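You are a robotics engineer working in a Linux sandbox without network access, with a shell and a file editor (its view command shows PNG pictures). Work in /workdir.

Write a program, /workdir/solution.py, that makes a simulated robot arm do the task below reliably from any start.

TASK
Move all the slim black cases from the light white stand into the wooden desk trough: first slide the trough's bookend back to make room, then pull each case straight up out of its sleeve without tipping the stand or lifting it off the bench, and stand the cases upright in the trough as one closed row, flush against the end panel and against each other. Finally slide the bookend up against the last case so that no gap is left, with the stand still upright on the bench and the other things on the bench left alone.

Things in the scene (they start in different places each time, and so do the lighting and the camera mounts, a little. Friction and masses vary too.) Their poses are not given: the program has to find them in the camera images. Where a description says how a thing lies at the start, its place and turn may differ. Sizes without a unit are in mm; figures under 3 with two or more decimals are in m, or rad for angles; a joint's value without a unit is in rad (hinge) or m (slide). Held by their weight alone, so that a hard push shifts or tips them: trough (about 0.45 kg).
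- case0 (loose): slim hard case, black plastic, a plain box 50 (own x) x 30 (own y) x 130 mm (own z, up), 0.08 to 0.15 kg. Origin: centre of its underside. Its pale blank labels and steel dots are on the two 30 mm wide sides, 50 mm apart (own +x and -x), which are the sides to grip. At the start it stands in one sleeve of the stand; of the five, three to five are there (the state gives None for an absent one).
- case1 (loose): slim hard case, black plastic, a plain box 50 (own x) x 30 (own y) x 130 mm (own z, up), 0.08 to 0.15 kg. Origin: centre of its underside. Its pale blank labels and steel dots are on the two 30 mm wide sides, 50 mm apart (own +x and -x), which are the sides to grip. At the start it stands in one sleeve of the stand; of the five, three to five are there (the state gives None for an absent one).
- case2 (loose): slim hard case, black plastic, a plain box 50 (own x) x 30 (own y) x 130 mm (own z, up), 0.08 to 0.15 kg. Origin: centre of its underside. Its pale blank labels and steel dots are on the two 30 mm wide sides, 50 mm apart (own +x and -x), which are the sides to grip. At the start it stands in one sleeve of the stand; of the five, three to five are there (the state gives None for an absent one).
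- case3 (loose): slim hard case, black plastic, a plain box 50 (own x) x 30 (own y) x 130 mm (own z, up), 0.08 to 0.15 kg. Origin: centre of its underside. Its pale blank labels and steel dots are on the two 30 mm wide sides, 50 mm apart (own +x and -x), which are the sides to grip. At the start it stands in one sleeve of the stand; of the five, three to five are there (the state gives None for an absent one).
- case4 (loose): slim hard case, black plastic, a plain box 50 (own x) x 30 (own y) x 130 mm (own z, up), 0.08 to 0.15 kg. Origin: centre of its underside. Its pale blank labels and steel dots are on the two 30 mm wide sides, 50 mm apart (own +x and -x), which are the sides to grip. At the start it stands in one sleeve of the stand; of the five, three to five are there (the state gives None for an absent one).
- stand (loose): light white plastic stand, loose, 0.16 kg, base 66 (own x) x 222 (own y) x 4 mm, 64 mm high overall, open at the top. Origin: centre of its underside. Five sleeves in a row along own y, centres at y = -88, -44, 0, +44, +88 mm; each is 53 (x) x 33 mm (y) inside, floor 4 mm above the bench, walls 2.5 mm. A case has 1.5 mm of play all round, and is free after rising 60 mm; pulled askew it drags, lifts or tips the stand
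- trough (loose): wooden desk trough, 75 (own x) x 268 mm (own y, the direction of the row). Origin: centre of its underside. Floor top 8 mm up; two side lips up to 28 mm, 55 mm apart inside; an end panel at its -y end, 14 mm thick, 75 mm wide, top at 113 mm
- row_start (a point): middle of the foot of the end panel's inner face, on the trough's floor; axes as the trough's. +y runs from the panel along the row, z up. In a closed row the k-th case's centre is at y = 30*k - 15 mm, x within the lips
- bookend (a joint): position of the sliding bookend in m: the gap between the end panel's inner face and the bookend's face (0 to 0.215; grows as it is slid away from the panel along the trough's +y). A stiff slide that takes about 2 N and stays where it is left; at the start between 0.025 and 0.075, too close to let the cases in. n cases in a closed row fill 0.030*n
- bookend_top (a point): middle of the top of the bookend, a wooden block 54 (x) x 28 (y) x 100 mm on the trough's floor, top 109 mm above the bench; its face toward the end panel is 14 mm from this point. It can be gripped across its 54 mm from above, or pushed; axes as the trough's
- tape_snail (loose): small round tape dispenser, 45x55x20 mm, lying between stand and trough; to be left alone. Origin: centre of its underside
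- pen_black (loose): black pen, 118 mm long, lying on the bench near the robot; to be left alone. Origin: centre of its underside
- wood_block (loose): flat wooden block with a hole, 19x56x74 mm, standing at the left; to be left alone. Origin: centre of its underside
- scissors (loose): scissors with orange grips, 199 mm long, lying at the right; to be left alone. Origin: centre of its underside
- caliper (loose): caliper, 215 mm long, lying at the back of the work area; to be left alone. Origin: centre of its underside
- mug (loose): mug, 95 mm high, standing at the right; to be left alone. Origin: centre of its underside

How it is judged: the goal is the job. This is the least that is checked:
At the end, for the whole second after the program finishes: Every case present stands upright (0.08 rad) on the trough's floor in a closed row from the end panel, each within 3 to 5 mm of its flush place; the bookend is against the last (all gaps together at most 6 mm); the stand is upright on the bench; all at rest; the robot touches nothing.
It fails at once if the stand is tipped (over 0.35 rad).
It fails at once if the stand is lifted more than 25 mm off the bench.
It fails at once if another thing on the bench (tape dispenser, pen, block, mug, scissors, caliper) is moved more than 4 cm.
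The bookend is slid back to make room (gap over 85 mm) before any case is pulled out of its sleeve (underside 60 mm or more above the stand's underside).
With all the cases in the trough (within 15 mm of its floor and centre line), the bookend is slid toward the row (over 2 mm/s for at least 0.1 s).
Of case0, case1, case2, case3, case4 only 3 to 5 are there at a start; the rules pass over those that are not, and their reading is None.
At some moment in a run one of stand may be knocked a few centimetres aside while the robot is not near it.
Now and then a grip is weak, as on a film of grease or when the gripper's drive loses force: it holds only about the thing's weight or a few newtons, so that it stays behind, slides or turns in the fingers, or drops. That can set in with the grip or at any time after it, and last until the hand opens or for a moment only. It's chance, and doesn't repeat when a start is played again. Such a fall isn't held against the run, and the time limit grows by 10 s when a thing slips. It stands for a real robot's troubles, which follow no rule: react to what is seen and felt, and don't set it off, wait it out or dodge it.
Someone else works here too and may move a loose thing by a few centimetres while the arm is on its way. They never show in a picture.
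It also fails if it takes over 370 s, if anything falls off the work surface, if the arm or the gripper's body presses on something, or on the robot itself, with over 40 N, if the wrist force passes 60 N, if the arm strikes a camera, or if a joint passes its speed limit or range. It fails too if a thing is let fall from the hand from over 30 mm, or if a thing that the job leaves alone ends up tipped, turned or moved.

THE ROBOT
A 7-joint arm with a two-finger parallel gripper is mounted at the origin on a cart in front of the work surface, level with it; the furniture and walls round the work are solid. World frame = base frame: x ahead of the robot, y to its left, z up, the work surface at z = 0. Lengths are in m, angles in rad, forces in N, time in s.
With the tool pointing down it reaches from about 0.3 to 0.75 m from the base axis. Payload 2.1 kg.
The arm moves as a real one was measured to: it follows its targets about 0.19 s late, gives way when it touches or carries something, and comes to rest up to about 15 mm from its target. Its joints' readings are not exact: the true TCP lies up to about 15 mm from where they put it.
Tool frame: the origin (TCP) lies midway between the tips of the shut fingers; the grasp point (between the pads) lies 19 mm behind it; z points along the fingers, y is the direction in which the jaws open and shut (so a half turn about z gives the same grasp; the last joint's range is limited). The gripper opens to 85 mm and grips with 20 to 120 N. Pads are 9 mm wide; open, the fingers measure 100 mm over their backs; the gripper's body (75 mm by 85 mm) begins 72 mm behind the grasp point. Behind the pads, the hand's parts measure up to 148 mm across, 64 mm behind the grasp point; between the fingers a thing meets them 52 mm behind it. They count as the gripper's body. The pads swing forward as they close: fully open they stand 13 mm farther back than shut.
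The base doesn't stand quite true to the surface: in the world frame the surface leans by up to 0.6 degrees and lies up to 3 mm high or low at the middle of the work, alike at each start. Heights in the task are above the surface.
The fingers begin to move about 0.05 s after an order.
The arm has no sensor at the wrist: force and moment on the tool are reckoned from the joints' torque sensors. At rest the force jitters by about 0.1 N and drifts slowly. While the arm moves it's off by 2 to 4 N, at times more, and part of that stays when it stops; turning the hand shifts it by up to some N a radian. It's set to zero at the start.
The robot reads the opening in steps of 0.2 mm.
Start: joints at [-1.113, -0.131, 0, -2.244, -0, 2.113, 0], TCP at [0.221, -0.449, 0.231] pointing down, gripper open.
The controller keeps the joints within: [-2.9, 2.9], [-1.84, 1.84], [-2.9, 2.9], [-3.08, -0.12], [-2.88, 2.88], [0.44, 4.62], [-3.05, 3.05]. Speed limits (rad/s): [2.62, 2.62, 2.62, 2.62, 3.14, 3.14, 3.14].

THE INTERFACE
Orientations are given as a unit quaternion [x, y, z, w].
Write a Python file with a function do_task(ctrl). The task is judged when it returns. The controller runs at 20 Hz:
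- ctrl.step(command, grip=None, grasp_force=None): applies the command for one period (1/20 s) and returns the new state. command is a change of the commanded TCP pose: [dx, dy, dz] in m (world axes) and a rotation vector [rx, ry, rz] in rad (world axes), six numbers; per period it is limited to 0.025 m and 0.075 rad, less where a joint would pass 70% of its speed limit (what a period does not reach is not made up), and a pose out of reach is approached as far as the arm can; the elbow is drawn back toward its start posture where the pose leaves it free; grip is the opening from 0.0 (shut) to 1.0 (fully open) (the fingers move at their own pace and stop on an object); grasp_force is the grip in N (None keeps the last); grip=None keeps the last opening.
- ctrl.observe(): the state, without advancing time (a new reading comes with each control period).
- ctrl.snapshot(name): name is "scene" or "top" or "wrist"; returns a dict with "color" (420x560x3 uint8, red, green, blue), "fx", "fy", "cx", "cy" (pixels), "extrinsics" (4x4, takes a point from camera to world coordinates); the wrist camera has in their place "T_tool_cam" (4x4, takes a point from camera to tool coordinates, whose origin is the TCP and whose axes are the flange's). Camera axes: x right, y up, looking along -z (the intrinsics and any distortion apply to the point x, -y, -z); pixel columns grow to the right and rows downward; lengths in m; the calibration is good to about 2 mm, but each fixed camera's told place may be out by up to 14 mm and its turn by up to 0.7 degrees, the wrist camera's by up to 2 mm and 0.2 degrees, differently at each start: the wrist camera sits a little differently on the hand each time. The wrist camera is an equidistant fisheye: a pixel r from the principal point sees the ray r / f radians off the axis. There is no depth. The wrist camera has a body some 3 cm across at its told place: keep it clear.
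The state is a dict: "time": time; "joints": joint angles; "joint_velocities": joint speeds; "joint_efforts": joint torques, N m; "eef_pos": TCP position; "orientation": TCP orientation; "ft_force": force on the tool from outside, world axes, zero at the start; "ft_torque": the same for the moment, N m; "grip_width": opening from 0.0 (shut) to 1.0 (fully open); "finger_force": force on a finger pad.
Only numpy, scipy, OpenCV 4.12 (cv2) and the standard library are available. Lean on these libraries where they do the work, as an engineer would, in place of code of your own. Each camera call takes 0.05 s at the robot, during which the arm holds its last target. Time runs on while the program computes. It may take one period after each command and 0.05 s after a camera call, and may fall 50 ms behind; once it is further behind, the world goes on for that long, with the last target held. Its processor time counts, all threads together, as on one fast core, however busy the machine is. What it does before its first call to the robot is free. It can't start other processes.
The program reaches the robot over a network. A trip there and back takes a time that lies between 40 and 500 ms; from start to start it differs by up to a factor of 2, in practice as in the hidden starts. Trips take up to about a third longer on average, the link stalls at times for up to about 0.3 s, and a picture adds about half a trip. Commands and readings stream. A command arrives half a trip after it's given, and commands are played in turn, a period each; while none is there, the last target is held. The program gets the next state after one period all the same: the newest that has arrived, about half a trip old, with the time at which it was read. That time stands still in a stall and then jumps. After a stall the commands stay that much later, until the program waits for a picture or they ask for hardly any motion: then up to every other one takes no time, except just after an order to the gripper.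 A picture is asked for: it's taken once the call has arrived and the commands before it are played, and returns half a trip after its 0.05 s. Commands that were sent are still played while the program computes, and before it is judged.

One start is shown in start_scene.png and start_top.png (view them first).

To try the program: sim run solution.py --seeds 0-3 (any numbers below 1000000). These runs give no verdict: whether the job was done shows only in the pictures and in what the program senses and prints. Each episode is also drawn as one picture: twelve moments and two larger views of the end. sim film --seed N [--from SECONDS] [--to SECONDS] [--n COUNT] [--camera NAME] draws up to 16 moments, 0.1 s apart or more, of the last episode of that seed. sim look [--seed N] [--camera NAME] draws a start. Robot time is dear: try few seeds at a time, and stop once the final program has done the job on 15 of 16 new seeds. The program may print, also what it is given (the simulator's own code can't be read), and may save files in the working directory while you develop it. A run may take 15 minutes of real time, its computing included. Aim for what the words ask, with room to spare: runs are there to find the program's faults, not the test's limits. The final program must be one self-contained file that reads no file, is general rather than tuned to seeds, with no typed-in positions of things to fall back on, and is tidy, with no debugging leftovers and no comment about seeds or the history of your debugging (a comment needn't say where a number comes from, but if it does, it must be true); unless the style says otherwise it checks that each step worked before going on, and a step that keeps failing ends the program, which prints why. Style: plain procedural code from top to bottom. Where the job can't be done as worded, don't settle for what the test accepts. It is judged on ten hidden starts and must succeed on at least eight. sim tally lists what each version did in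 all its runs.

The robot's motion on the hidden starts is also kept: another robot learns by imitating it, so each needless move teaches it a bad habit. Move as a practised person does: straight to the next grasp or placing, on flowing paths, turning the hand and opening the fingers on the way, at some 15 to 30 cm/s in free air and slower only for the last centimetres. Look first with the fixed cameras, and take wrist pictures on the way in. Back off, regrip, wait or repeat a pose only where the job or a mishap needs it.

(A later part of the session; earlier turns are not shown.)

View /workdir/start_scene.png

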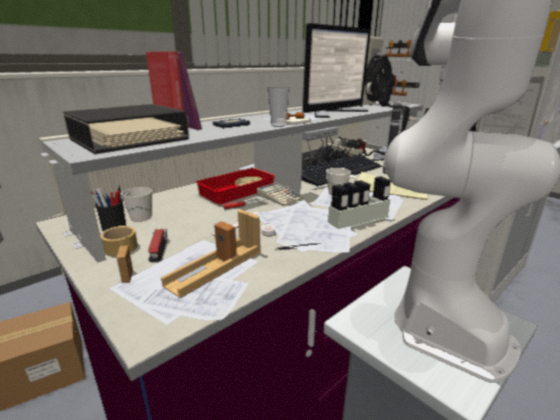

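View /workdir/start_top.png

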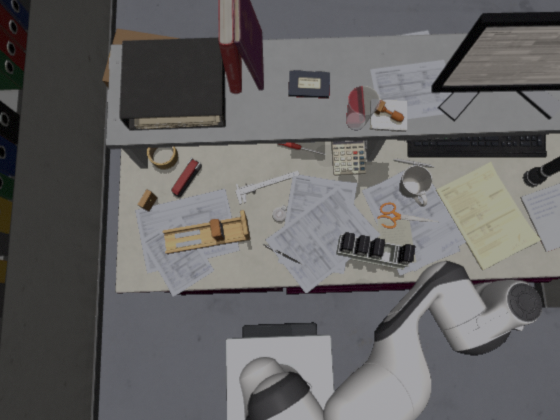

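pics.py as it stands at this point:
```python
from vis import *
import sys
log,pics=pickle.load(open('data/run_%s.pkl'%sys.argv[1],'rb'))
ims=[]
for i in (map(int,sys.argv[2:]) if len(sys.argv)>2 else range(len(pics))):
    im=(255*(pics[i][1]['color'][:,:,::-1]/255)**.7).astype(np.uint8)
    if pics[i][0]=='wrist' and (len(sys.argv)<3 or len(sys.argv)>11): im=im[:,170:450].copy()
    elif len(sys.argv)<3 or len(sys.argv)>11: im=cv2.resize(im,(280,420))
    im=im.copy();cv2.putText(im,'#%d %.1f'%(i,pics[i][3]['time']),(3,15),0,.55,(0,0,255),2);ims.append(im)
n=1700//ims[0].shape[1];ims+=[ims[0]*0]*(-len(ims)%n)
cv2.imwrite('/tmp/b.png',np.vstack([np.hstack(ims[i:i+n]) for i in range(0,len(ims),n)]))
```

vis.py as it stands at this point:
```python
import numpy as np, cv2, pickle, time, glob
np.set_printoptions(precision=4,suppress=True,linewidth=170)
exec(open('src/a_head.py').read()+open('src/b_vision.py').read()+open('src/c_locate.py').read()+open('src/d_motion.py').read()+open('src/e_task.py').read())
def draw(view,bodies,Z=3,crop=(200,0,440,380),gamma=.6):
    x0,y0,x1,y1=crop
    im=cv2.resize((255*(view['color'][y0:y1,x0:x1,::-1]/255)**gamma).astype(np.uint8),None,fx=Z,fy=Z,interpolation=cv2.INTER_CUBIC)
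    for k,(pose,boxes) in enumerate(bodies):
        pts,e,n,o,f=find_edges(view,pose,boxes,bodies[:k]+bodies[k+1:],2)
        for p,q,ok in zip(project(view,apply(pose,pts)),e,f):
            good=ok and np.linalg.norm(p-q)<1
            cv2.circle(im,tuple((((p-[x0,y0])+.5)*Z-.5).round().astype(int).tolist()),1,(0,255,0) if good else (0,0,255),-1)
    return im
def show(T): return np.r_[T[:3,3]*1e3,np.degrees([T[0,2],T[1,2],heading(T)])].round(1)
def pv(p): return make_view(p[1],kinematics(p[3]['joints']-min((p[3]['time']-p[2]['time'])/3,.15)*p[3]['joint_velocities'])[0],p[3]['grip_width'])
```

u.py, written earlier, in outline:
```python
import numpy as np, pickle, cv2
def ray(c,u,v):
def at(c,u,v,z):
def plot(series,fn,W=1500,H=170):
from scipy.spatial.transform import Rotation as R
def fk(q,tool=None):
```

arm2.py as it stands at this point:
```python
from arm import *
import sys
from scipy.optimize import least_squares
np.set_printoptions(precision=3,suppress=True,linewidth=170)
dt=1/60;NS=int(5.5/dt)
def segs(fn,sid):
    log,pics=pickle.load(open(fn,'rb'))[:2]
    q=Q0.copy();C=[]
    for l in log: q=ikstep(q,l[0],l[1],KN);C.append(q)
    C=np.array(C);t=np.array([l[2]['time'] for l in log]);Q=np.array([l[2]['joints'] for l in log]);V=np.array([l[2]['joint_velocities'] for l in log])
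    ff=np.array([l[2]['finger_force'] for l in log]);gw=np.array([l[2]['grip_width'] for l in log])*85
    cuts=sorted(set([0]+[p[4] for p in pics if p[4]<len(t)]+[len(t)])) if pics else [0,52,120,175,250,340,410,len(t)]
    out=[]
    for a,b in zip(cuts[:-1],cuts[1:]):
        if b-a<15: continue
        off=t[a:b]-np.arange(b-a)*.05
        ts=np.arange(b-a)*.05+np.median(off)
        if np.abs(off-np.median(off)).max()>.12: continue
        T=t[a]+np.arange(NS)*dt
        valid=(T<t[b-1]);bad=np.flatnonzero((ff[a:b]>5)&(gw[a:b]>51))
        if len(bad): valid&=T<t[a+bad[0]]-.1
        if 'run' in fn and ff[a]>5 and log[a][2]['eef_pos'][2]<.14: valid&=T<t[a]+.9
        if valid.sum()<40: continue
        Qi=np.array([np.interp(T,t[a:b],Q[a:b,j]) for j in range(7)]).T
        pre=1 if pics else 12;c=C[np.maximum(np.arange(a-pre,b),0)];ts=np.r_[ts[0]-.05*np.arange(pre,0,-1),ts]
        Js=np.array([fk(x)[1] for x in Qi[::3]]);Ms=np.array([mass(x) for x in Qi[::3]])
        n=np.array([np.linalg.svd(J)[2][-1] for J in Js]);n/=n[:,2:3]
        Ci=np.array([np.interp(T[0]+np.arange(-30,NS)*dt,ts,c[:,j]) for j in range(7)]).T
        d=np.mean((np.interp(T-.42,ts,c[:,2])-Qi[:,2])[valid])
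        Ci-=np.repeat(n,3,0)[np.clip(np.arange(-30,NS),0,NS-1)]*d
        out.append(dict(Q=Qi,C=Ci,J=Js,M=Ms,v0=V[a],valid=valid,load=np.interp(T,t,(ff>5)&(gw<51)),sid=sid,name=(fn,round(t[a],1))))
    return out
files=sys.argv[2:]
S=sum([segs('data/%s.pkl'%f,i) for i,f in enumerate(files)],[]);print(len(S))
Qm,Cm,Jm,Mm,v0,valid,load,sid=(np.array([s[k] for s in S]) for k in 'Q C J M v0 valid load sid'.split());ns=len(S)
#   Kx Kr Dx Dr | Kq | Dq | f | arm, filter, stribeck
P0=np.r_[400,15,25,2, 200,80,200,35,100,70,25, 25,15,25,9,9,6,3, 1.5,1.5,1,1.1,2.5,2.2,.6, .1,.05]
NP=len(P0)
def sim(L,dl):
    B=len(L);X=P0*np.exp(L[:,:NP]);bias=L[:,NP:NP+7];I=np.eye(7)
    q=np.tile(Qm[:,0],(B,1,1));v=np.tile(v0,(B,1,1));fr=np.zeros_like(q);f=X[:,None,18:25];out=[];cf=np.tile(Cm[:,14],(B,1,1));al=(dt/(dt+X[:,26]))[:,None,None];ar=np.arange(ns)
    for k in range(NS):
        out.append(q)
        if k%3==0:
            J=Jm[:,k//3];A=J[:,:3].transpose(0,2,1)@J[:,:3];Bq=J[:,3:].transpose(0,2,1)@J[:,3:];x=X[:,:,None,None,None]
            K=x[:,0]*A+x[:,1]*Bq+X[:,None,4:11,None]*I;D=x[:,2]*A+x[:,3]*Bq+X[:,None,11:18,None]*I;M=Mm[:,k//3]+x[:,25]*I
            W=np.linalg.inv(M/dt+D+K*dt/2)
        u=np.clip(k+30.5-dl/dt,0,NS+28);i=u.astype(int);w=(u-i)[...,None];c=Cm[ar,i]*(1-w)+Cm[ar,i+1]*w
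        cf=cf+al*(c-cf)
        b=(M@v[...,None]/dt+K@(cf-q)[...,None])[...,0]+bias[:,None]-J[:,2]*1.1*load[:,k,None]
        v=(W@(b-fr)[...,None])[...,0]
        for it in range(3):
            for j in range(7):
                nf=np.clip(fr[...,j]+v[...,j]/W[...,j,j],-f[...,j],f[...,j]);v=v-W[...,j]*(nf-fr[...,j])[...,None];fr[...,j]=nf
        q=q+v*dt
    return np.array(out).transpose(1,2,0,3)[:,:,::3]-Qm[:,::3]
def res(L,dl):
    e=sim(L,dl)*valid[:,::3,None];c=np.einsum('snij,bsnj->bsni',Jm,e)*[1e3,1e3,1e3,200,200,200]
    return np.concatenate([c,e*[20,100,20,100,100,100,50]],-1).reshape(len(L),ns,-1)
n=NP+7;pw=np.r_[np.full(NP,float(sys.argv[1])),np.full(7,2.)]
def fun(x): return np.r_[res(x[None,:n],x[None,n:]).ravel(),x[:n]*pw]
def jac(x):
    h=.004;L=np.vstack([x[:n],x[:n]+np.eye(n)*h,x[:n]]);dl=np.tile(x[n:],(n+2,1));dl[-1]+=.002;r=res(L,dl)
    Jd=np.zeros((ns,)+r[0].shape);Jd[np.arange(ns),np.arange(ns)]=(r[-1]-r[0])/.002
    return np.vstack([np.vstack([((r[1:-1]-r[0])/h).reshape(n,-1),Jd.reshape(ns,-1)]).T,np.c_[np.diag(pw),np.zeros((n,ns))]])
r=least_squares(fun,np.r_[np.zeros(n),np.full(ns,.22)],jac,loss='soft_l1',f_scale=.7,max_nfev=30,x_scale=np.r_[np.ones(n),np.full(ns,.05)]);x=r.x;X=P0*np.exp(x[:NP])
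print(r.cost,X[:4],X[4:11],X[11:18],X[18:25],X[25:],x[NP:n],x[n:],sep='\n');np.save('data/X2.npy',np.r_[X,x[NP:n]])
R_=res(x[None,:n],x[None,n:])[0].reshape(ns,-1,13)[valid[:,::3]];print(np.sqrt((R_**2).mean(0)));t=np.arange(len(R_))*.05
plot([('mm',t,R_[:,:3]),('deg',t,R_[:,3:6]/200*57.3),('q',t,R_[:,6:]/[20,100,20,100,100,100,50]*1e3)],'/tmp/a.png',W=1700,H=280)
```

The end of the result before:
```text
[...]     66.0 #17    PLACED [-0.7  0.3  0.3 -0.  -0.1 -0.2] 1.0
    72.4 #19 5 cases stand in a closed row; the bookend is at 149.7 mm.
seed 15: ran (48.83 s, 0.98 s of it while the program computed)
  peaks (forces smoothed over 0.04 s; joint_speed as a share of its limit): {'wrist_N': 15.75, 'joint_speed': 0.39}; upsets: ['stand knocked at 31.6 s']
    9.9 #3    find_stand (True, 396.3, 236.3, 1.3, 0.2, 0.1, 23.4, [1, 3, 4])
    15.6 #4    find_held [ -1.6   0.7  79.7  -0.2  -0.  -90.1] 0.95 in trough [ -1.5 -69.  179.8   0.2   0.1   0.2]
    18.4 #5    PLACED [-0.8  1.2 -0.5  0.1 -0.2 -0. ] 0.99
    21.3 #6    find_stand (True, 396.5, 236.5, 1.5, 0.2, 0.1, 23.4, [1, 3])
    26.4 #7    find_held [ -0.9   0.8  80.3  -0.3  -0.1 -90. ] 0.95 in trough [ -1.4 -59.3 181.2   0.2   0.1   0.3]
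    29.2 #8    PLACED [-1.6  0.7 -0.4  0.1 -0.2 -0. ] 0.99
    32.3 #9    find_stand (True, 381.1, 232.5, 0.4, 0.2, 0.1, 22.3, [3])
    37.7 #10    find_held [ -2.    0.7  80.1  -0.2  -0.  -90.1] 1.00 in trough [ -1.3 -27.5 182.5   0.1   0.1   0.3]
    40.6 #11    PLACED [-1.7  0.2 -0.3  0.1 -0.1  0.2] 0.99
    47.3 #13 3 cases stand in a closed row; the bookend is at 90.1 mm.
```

```bash
cd /workdir; python3 pics.py 12 3 4 6; cat > t13.py <<'E'
from vis import *
from u import plot
import sys
out=[]
for s,pi in ((12,3),(13,3),(10,7),(15,7),(14,4)):
    log,pics=pickle.load(open('data/run_%d.pkl'%s,'rb'));a,b=pics[pi][4],pics[pi+1][4];L=log[a:min(b,a+75)]
    G=[l[3] for l in L];T=[kinematics(l[2]['joints'])[0] for l in L];Gz=np.array([g[:3,3] for g in G]);e=[]
    for i,P in enumerate(T):
        lo=max(0,i-12);j=lo+np.linalg.norm(Gz[lo:max(i-4,1)]-P[:3,3],axis=1).argmin();D=np.linalg.inv(G[j])@P;p=apply(D,[0,0,.082]);r=twist_between(np.eye(4),D)
        e.append([p[0]*1e3,p[1]*1e3,*np.degrees(r[3:5])])
    t=[l[2]['time'] for l in L]
    out+=[('seed %d case-bottom err x,y mm; rot deg'%s,t,np.clip(e,-5,5)),('z mm/10, Fz, gap/5, fingerF/5',t,[[l[2]['eef_pos'][2]*100,l[2]['ft_force'][2],l[2]['grip_width']*17,l[2]['finger_force']/5] for l in L])]
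plot(out,'/tmp/a.png',H=125)
E
python3 t13.py
```

View /tmp/a.png

View /tmp/b.png

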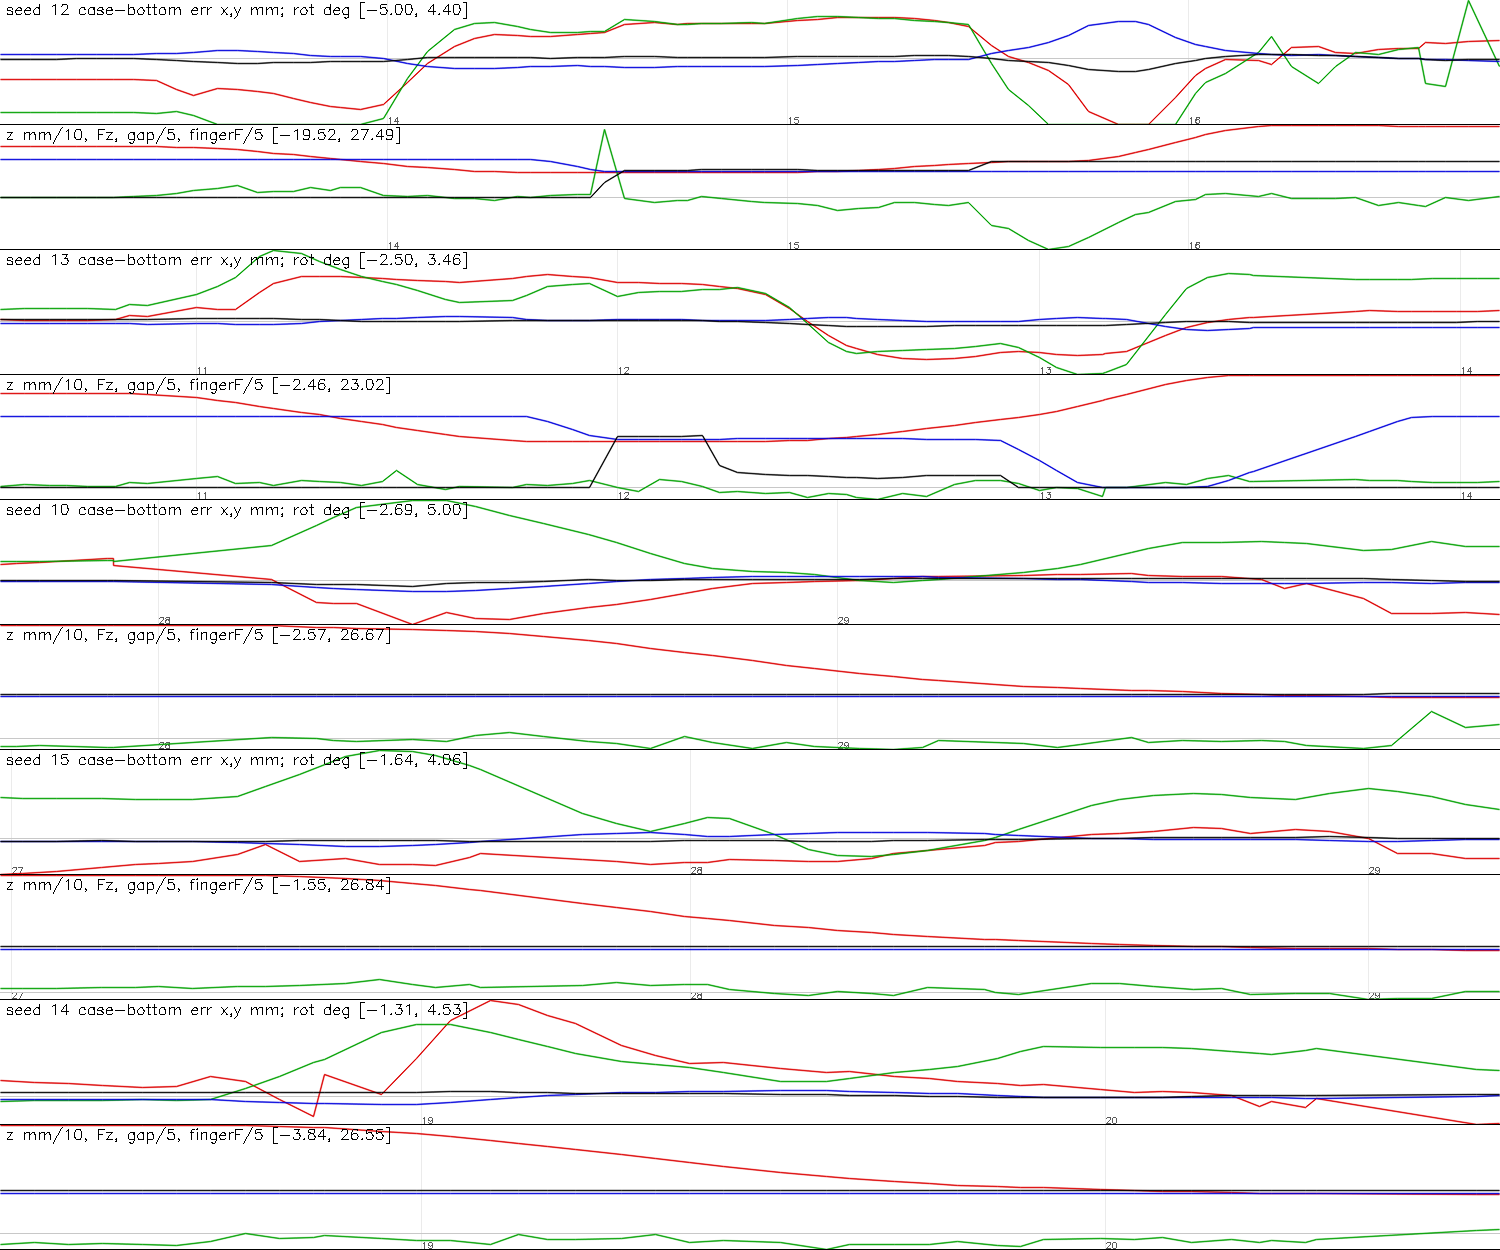

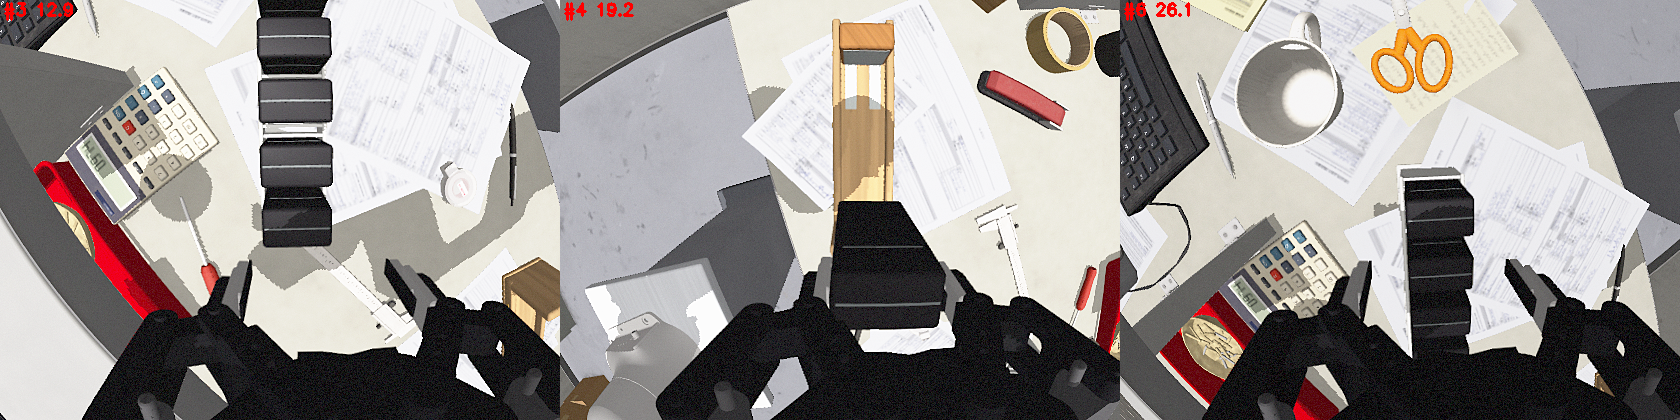

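```bash
cd /workdir; cat > t14.py <<'E'
from vis import *
xs,zs=np.arange(.64,.73,.001),np.arange(.2,.32,.001);S=np.zeros((len(zs),len(xs)));N=S+1e-6
X,Z=np.meshgrid(xs,zs)
for s in (3,7,8,10,11,12,13,14,15):
    log,pics=pickle.load(open('data/run_%d.pkl'%s,'rb'))
    for p in pics[1:]:
        v=pv(p);g=np.hypot(cv2.Sobel(v['line'],5,1,0),cv2.Sobel(v['line'],5,0,1))
        for y in np.arange(-.4,.4,.04):
            c=np.array([[.68,y,.26]]);
            if not in_picture(v,project(v,c)).all() or blocked(v,c,v['hand']).any(): continue
            px=project(v,np.dstack([X,X*0+y,Z]));ok=in_picture(v,px);S+=np.minimum(sample(g,px),1)*ok;N+=ok
M=S/N;print(N.mean());cv2.imwrite('/tmp/b.png',cv2.resize((M/M.max()*255).astype(np.uint8)[::-1],None,fx=7,fy=7));i,j=np.unravel_index(M.argmax(),M.shape);print(xs[j],zs[i])
log,pics=pickle.load(open('data/run_12.pkl','rb'))
for l in log:
    if 12<l[2]['time']<14.3 or 15.3<l[2]['time']<16.2:
        P=kinematics(l[2]['joints'])[0];print(round(l[2]['time'],2),(P[:3,3]*1e3).round(1),round(np.degrees(heading(P)),1),l[2]['ft_force'].round(1),round(l[2]['grip_width']*85))
E
OMP_NUM_THREADS=1 timeout 900 python3 t14.py
```

View /tmp/b.png

```bash
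cd /workdir; python3 - <<'E'
s=open('arm2.py').read()
s=s.replace("    for l in log: q=ikstep","    for l in log: q=ikstep")
s=s.replace("        if 'run' in fn and ff[a]>5 and log[a][2]['eef_pos'][2]<.14: valid&=T<t[a]+.9\n","""        Z=np.array([l[2]['eef_pos'][2] for l in log[a:b]])
        if ff[a]>5 and Z[0]>.2: valid&=T<t[a+np.argmax(Z<.1)]
        if ff[a]>5 and Z[0]<.14: continue
        if Z[0]<.12: valid&=T<t[a]+1.5
        if Z[0]>.15 and ff[a]<5 and Z[-1]>.22: valid&=T<t[a]+3.4
""")
s=s.replace("NS=int(5.5/dt)","NS=int(3.5/dt)")
s=s.replace("valid=valid,","valid=valid,G=np.array([np.interp(T,t,[l[2]['joint_efforts'][j] for l in log]) for j in range(7)]).T,")
s=s.replace("Qm,Cm,Jm,Mm,v0,valid,load,sid=","Qm,Cm,Jm,Mm,v0,valid,load,sid,Gm=").replace("load sid'","load sid G'")
s=s.replace(".1,.05]",".02,.02, 1.]").replace("P0=np.r_[400,15,25,2, 200,80,200,35,100,70,25, 25,15,25,9,9,6,3, 1.5,1.5,1,1.1,2.5,2.2,.6,","P0=np.r_[310,4.4,17,.57, 360,76,360,26,240,68,3, 38,14.6,41,7.7,38,6.8,.35, 2.4,1.3,1.3,.85,4.4,1.85,.1,")
s=s.replace("M=Mm[:,k//3]+","M=Mm[:,k//3]*x[:,27]+")
s=s.replace("+bias[:,None]-J[:,2]*1.1*load[:,k,None]","+bias[:,None]-J[:,2]*(1.1*load[:,k,None]+L[:,NP+7,None,None]*3);f=X[:,None,18:25]+L[:,None,NP+8:NP+9]*.03*(np.abs(Gm[:,k])-[0,32,0,22,0,2,0])")
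s=s.replace("n=NP+7;","n=NP+9;").replace("np.full(7,2.)]","np.full(9,2.)]")
s=s.replace("c=np.einsum('snij,bsnj->bsni',Jm,e)*[1e3,1e3,1e3,200,200,200]","c=np.einsum('snij,bsnj->bsni',Jm,e)*[1e3,1e3,400,200,200,100]")
s=s.replace("max_nfev=30","max_nfev=20").replace("np.save('data/X2.npy'","np.save('data/X3_%s.npy'%files[0]")
s=s.replace("'/tmp/a.png'","'/tmp/a_%s.png'%files[0]")
open('arm3.py','w').write(s)
E
export OMP_NUM_THREADS=1; for f in "run_10 run_13 run_14" "run_11 run_15 run_3" "run_7 run_10 run_11 run_13 run_14 run_15"; do timeout 900 python3 arm3.py 3 $f > "/tmp/o3_${f:0:6}" 2>&1 & done; wait; for f in /tmp/o3_*; do echo $f; cut -c1-170 "$f" | awk 'NR<=8 || /^\[[0-9].*\]$/'; done
```

```text
29.86666766666666
0.6980000000000001 0.3130000000000001
12.02 [593.1 -19.6 187.2] 29.2 [ 0.1 -0.8  0.5] 72
12.07 [596.4 -29.4 187.3] 32.5 [-1.1  0.4 -0.7] 72
12.12 [599.7 -39.3 187.3] 35.8 [-0.2 -1.  -0.8] 72
12.16 [602.3 -47.5 187.3] 38.5 [1.2 0.8 0.2] 72
12.21 [605.5 -57.2 187.3] 41.6 [-1.2 -0.9 -0.5] 72
12.26 [608.4 -66.6 187.4] 44.6 [-0.3 -0.6  1.2] 72
12.28 [609.3 -69.5 187.3] 45.5 [-0.8  0.7  0.1] 72
12.31 [611.1 -75.2 187.3] 47.3 [ 1.6 -0.7 -0.1] 72
12.36 [613.4 -83.  187.3] 49.6 [-0.4 -1.   0.4] 72
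12.45 [616.7 -94.  187.1] 53.0 [ 1.1 -0.3 -0.2] 72
12.5 [617.2 -98.  186.9] 54.3 [-1.5  1.1  0.5] 72
12.57 [ 616.2 -101.1  186.4] 55.5 [-3.7  0.4 -0.2] 72
13.03 [ 615.7 -102.6  186.2] 56.3 [-4.   2.5  0.1] 72
13.11 [ 615.7 -102.6  186.2] 56.3 [-3.8  2.3 -0.1] 72
13.18 [ 615.7 -102.6  186.2] 56.3 [-3.9  2.7  0. ] 72
13.22 [ 615.7 -102.6  186.2] 56.3 [-4.2  2.6  0.1] 72
13.28 [ 615.7 -102.6  186.2] 56.3 [-4.1  2.4  0.1] 72
13.32 [ 615.7 -102.6  186.2] 56.3 [-4.2  2.6  0. ] 72
13.37 [ 615.6 -102.6  186.2] 56.3 [-4.2  2.5  0.3] 72
13.43 [ 615.6 -102.6  185.8] 56.3 [-3.8  2.8  0.8] 72
13.47 [ 615.4 -103.1  184.8] 56.4 [-6.1  2.   1.6] 72
13.52 [ 615.2 -103.9  183.1] 56.6 [-6.6  2.1  2.8] 72
13.57 [ 614.8 -105.4  179.4] 56.9 [-5.9 -0.5  3.5] 72
13.62 [ 614.5 -106.8  174.6] 57.1 [-4.6 -0.5  4.4] 72
13.68 [ 614.4 -108.   168.5] 57.2 [-5.5 -0.3  1.9] 72
13.72 [ 614.5 -108.8  162.8] 57.2 [-6.4 -0.9  2.1] 72
13.77 [ 614.6 -109.6  155.5] 57.2 [-5.6  1.   2.2] 72
13.81 [ 614.7 -110.1  149.2] 57.1 [-4.6  0.8  3.8] 72
13.86 [ 614.8 -110.5  141.7] 57.1 [-5.4 -0.   2.6] 72
13.88 [ 614.9 -110.6  137.9] 57.1 [-5.1 -0.5  3.8] 72
13.93 [ 615.  -110.9  130.3] 57.1 [-4.3  1.3  3.6] 72
13.99 [ 615.9 -111.2  121.6] 57.2 [-0.9 -0.8  0.8] 72
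14.05 [ 618.8 -111.4  113.3] 57.3 [-0.3  0.5  0.6] 72
14.1 [ 620.9 -111.2  106.5] 57.4 [1.3 0.2 0.9] 72
14.17 [ 622.8 -111.    98.7] 57.5 [-1.  -0.  -0.3] 72
14.22 [ 623.5 -110.8   94.1] 57.5 [-0.1 -0.5 -0.5] 72
14.27 [ 623.7 -110.6   90.7] 57.5 [ 0.9 -0.1 -0.9] 72
15.32 [ 625.2 -110.1  110.6] 57.5 [ 1.1 -1.5 -2. ] 49
15.37 [ 625.  -110.2  115.8] 57.5 [-0.3 -0.3 -2.7] 49
15.4 [ 624.9 -110.3  119.3] 57.5 [ 1.1  1.8 -3. ] 49
15.45 [ 624.7 -110.4  124.5] 57.6 [ 1.4  1.1 -1.9] 49
15.51 [ 622.1 -110.1  128.3] 57.6 [  1.8   0.9 -10.7] 48
15.55 [ 620.4 -109.9  128.8] 57.6 [  2.   -0.8 -11.9] 48
15.6 [ 619.4 -109.7  129.5] 57.6 [  3.7   0.6 -16.3] 48
15.65 [ 618.3 -109.4  130.3] 57.6 [  2.9   0.6 -19.5] 48
15.7 [ 616.1 -109.   131.7] 57.6 [ -1.5   0.4 -18.6] 48
15.75 [ 612.4 -108.5  135.1] 57.6 [ -8.7  -0.8 -15.3] 48
15.82 [ 611.  -109.   150.4] 57.6 [-6.2  0.4 -9.5] 48
15.87 [ 610.9 -109.4  163.7] 57.6 [-8.3 -0.3 -6.6] 48
15.9 [ 612.  -109.9  176. ] 57.6 [-1.9  0.5 -5.5] 48
15.97 [ 617.3 -110.8  203.3] 57.6 [ 1.   0.1 -1.3] 48
16.02 [ 620.  -110.9  222.8] 57.6 [ 1.1  0.3 -0.7] 48
16.04 [ 620.7 -110.8  231.5] 57.6 [-0.5 -0.6  1.1] 48
16.09 [ 621.1 -110.4  246.4] 57.5 [-0.4 -0.3  1.6] 48
16.18 [ 620.3 -108.5  262.5] 56.9 [ 1.4 -1.2  0.2] 48
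```

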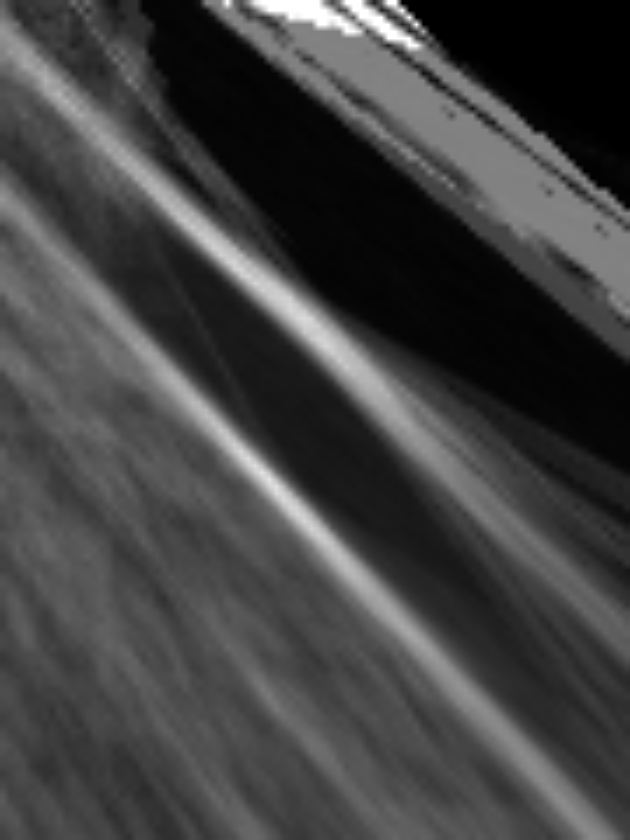

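```text
/tmp/o3_run_10
28
1089.8029497334824
[323.808  21.921  21.325   2.724]
[327.238  54.855 576.632  22.095 165.622  62.556  10.035]
[34.457 11.407 63.68   6.308 21.01   5.582  1.311]
[2.258 1.038 1.917 0.499 3.734 2.007 0.381]
[0.128 0.017 1.008]
[ 0.34  -0.131 -0.346  0.789 -0.329  0.549 -0.021  0.577  0.414]
[0.306 0.25  0.252 0.234 0.253 0.263 0.235 0.225 0.228 0.322 0.223 0.243 0.23  0.218 0.216 0.262 0.256 0.236 0.28  0.254 0.328 0.278 0.226 0.259 0.225 0.253 0.243 0.251]
[1.085 0.895 0.76  0.383 0.31  0.28  0.215 0.302 0.216 0.357 0.351 0.45  0.253]
/tmp/o3_run_11
29
1234.4161864718903
[281.311  19.543  19.667   2.963]
[247.631  50.736 283.631  16.953 220.98   56.188   8.141]
[29.79   9.629 42.003  5.236 33.901  5.326  1.211]
[2.088 1.243 0.989 0.519 4.695 1.858 0.301]
[0.21  0.036 0.929]
[ 0.001  0.153  0.108  0.553 -0.512  0.472 -0.013  0.413  0.074]
[1.081 0.857 0.532 0.435 0.304 0.236 0.26  0.369 0.242 0.375 0.661 0.405 0.27 ]
/tmp/o3_run_7
58
2406.7092475899226
[327.592  18.274  23.6     2.416]
[275.021  52.065 407.903  15.129 168.176  56.823   6.242]
[28.391 10.135 47.311  4.75  21.861  5.205  0.853]
[2.169 1.096 1.636 0.497 3.656 1.764 0.261]
[0.119 0.054 1.039]
[ 0.181 -0.167 -0.007  0.767 -0.333  0.508 -0.018  0.59   0.384]
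[1.093 1.246 0.691 0.338 0.336 0.257 0.174 0.351 0.178 0.381 0.274 0.441 0.23 ]
```

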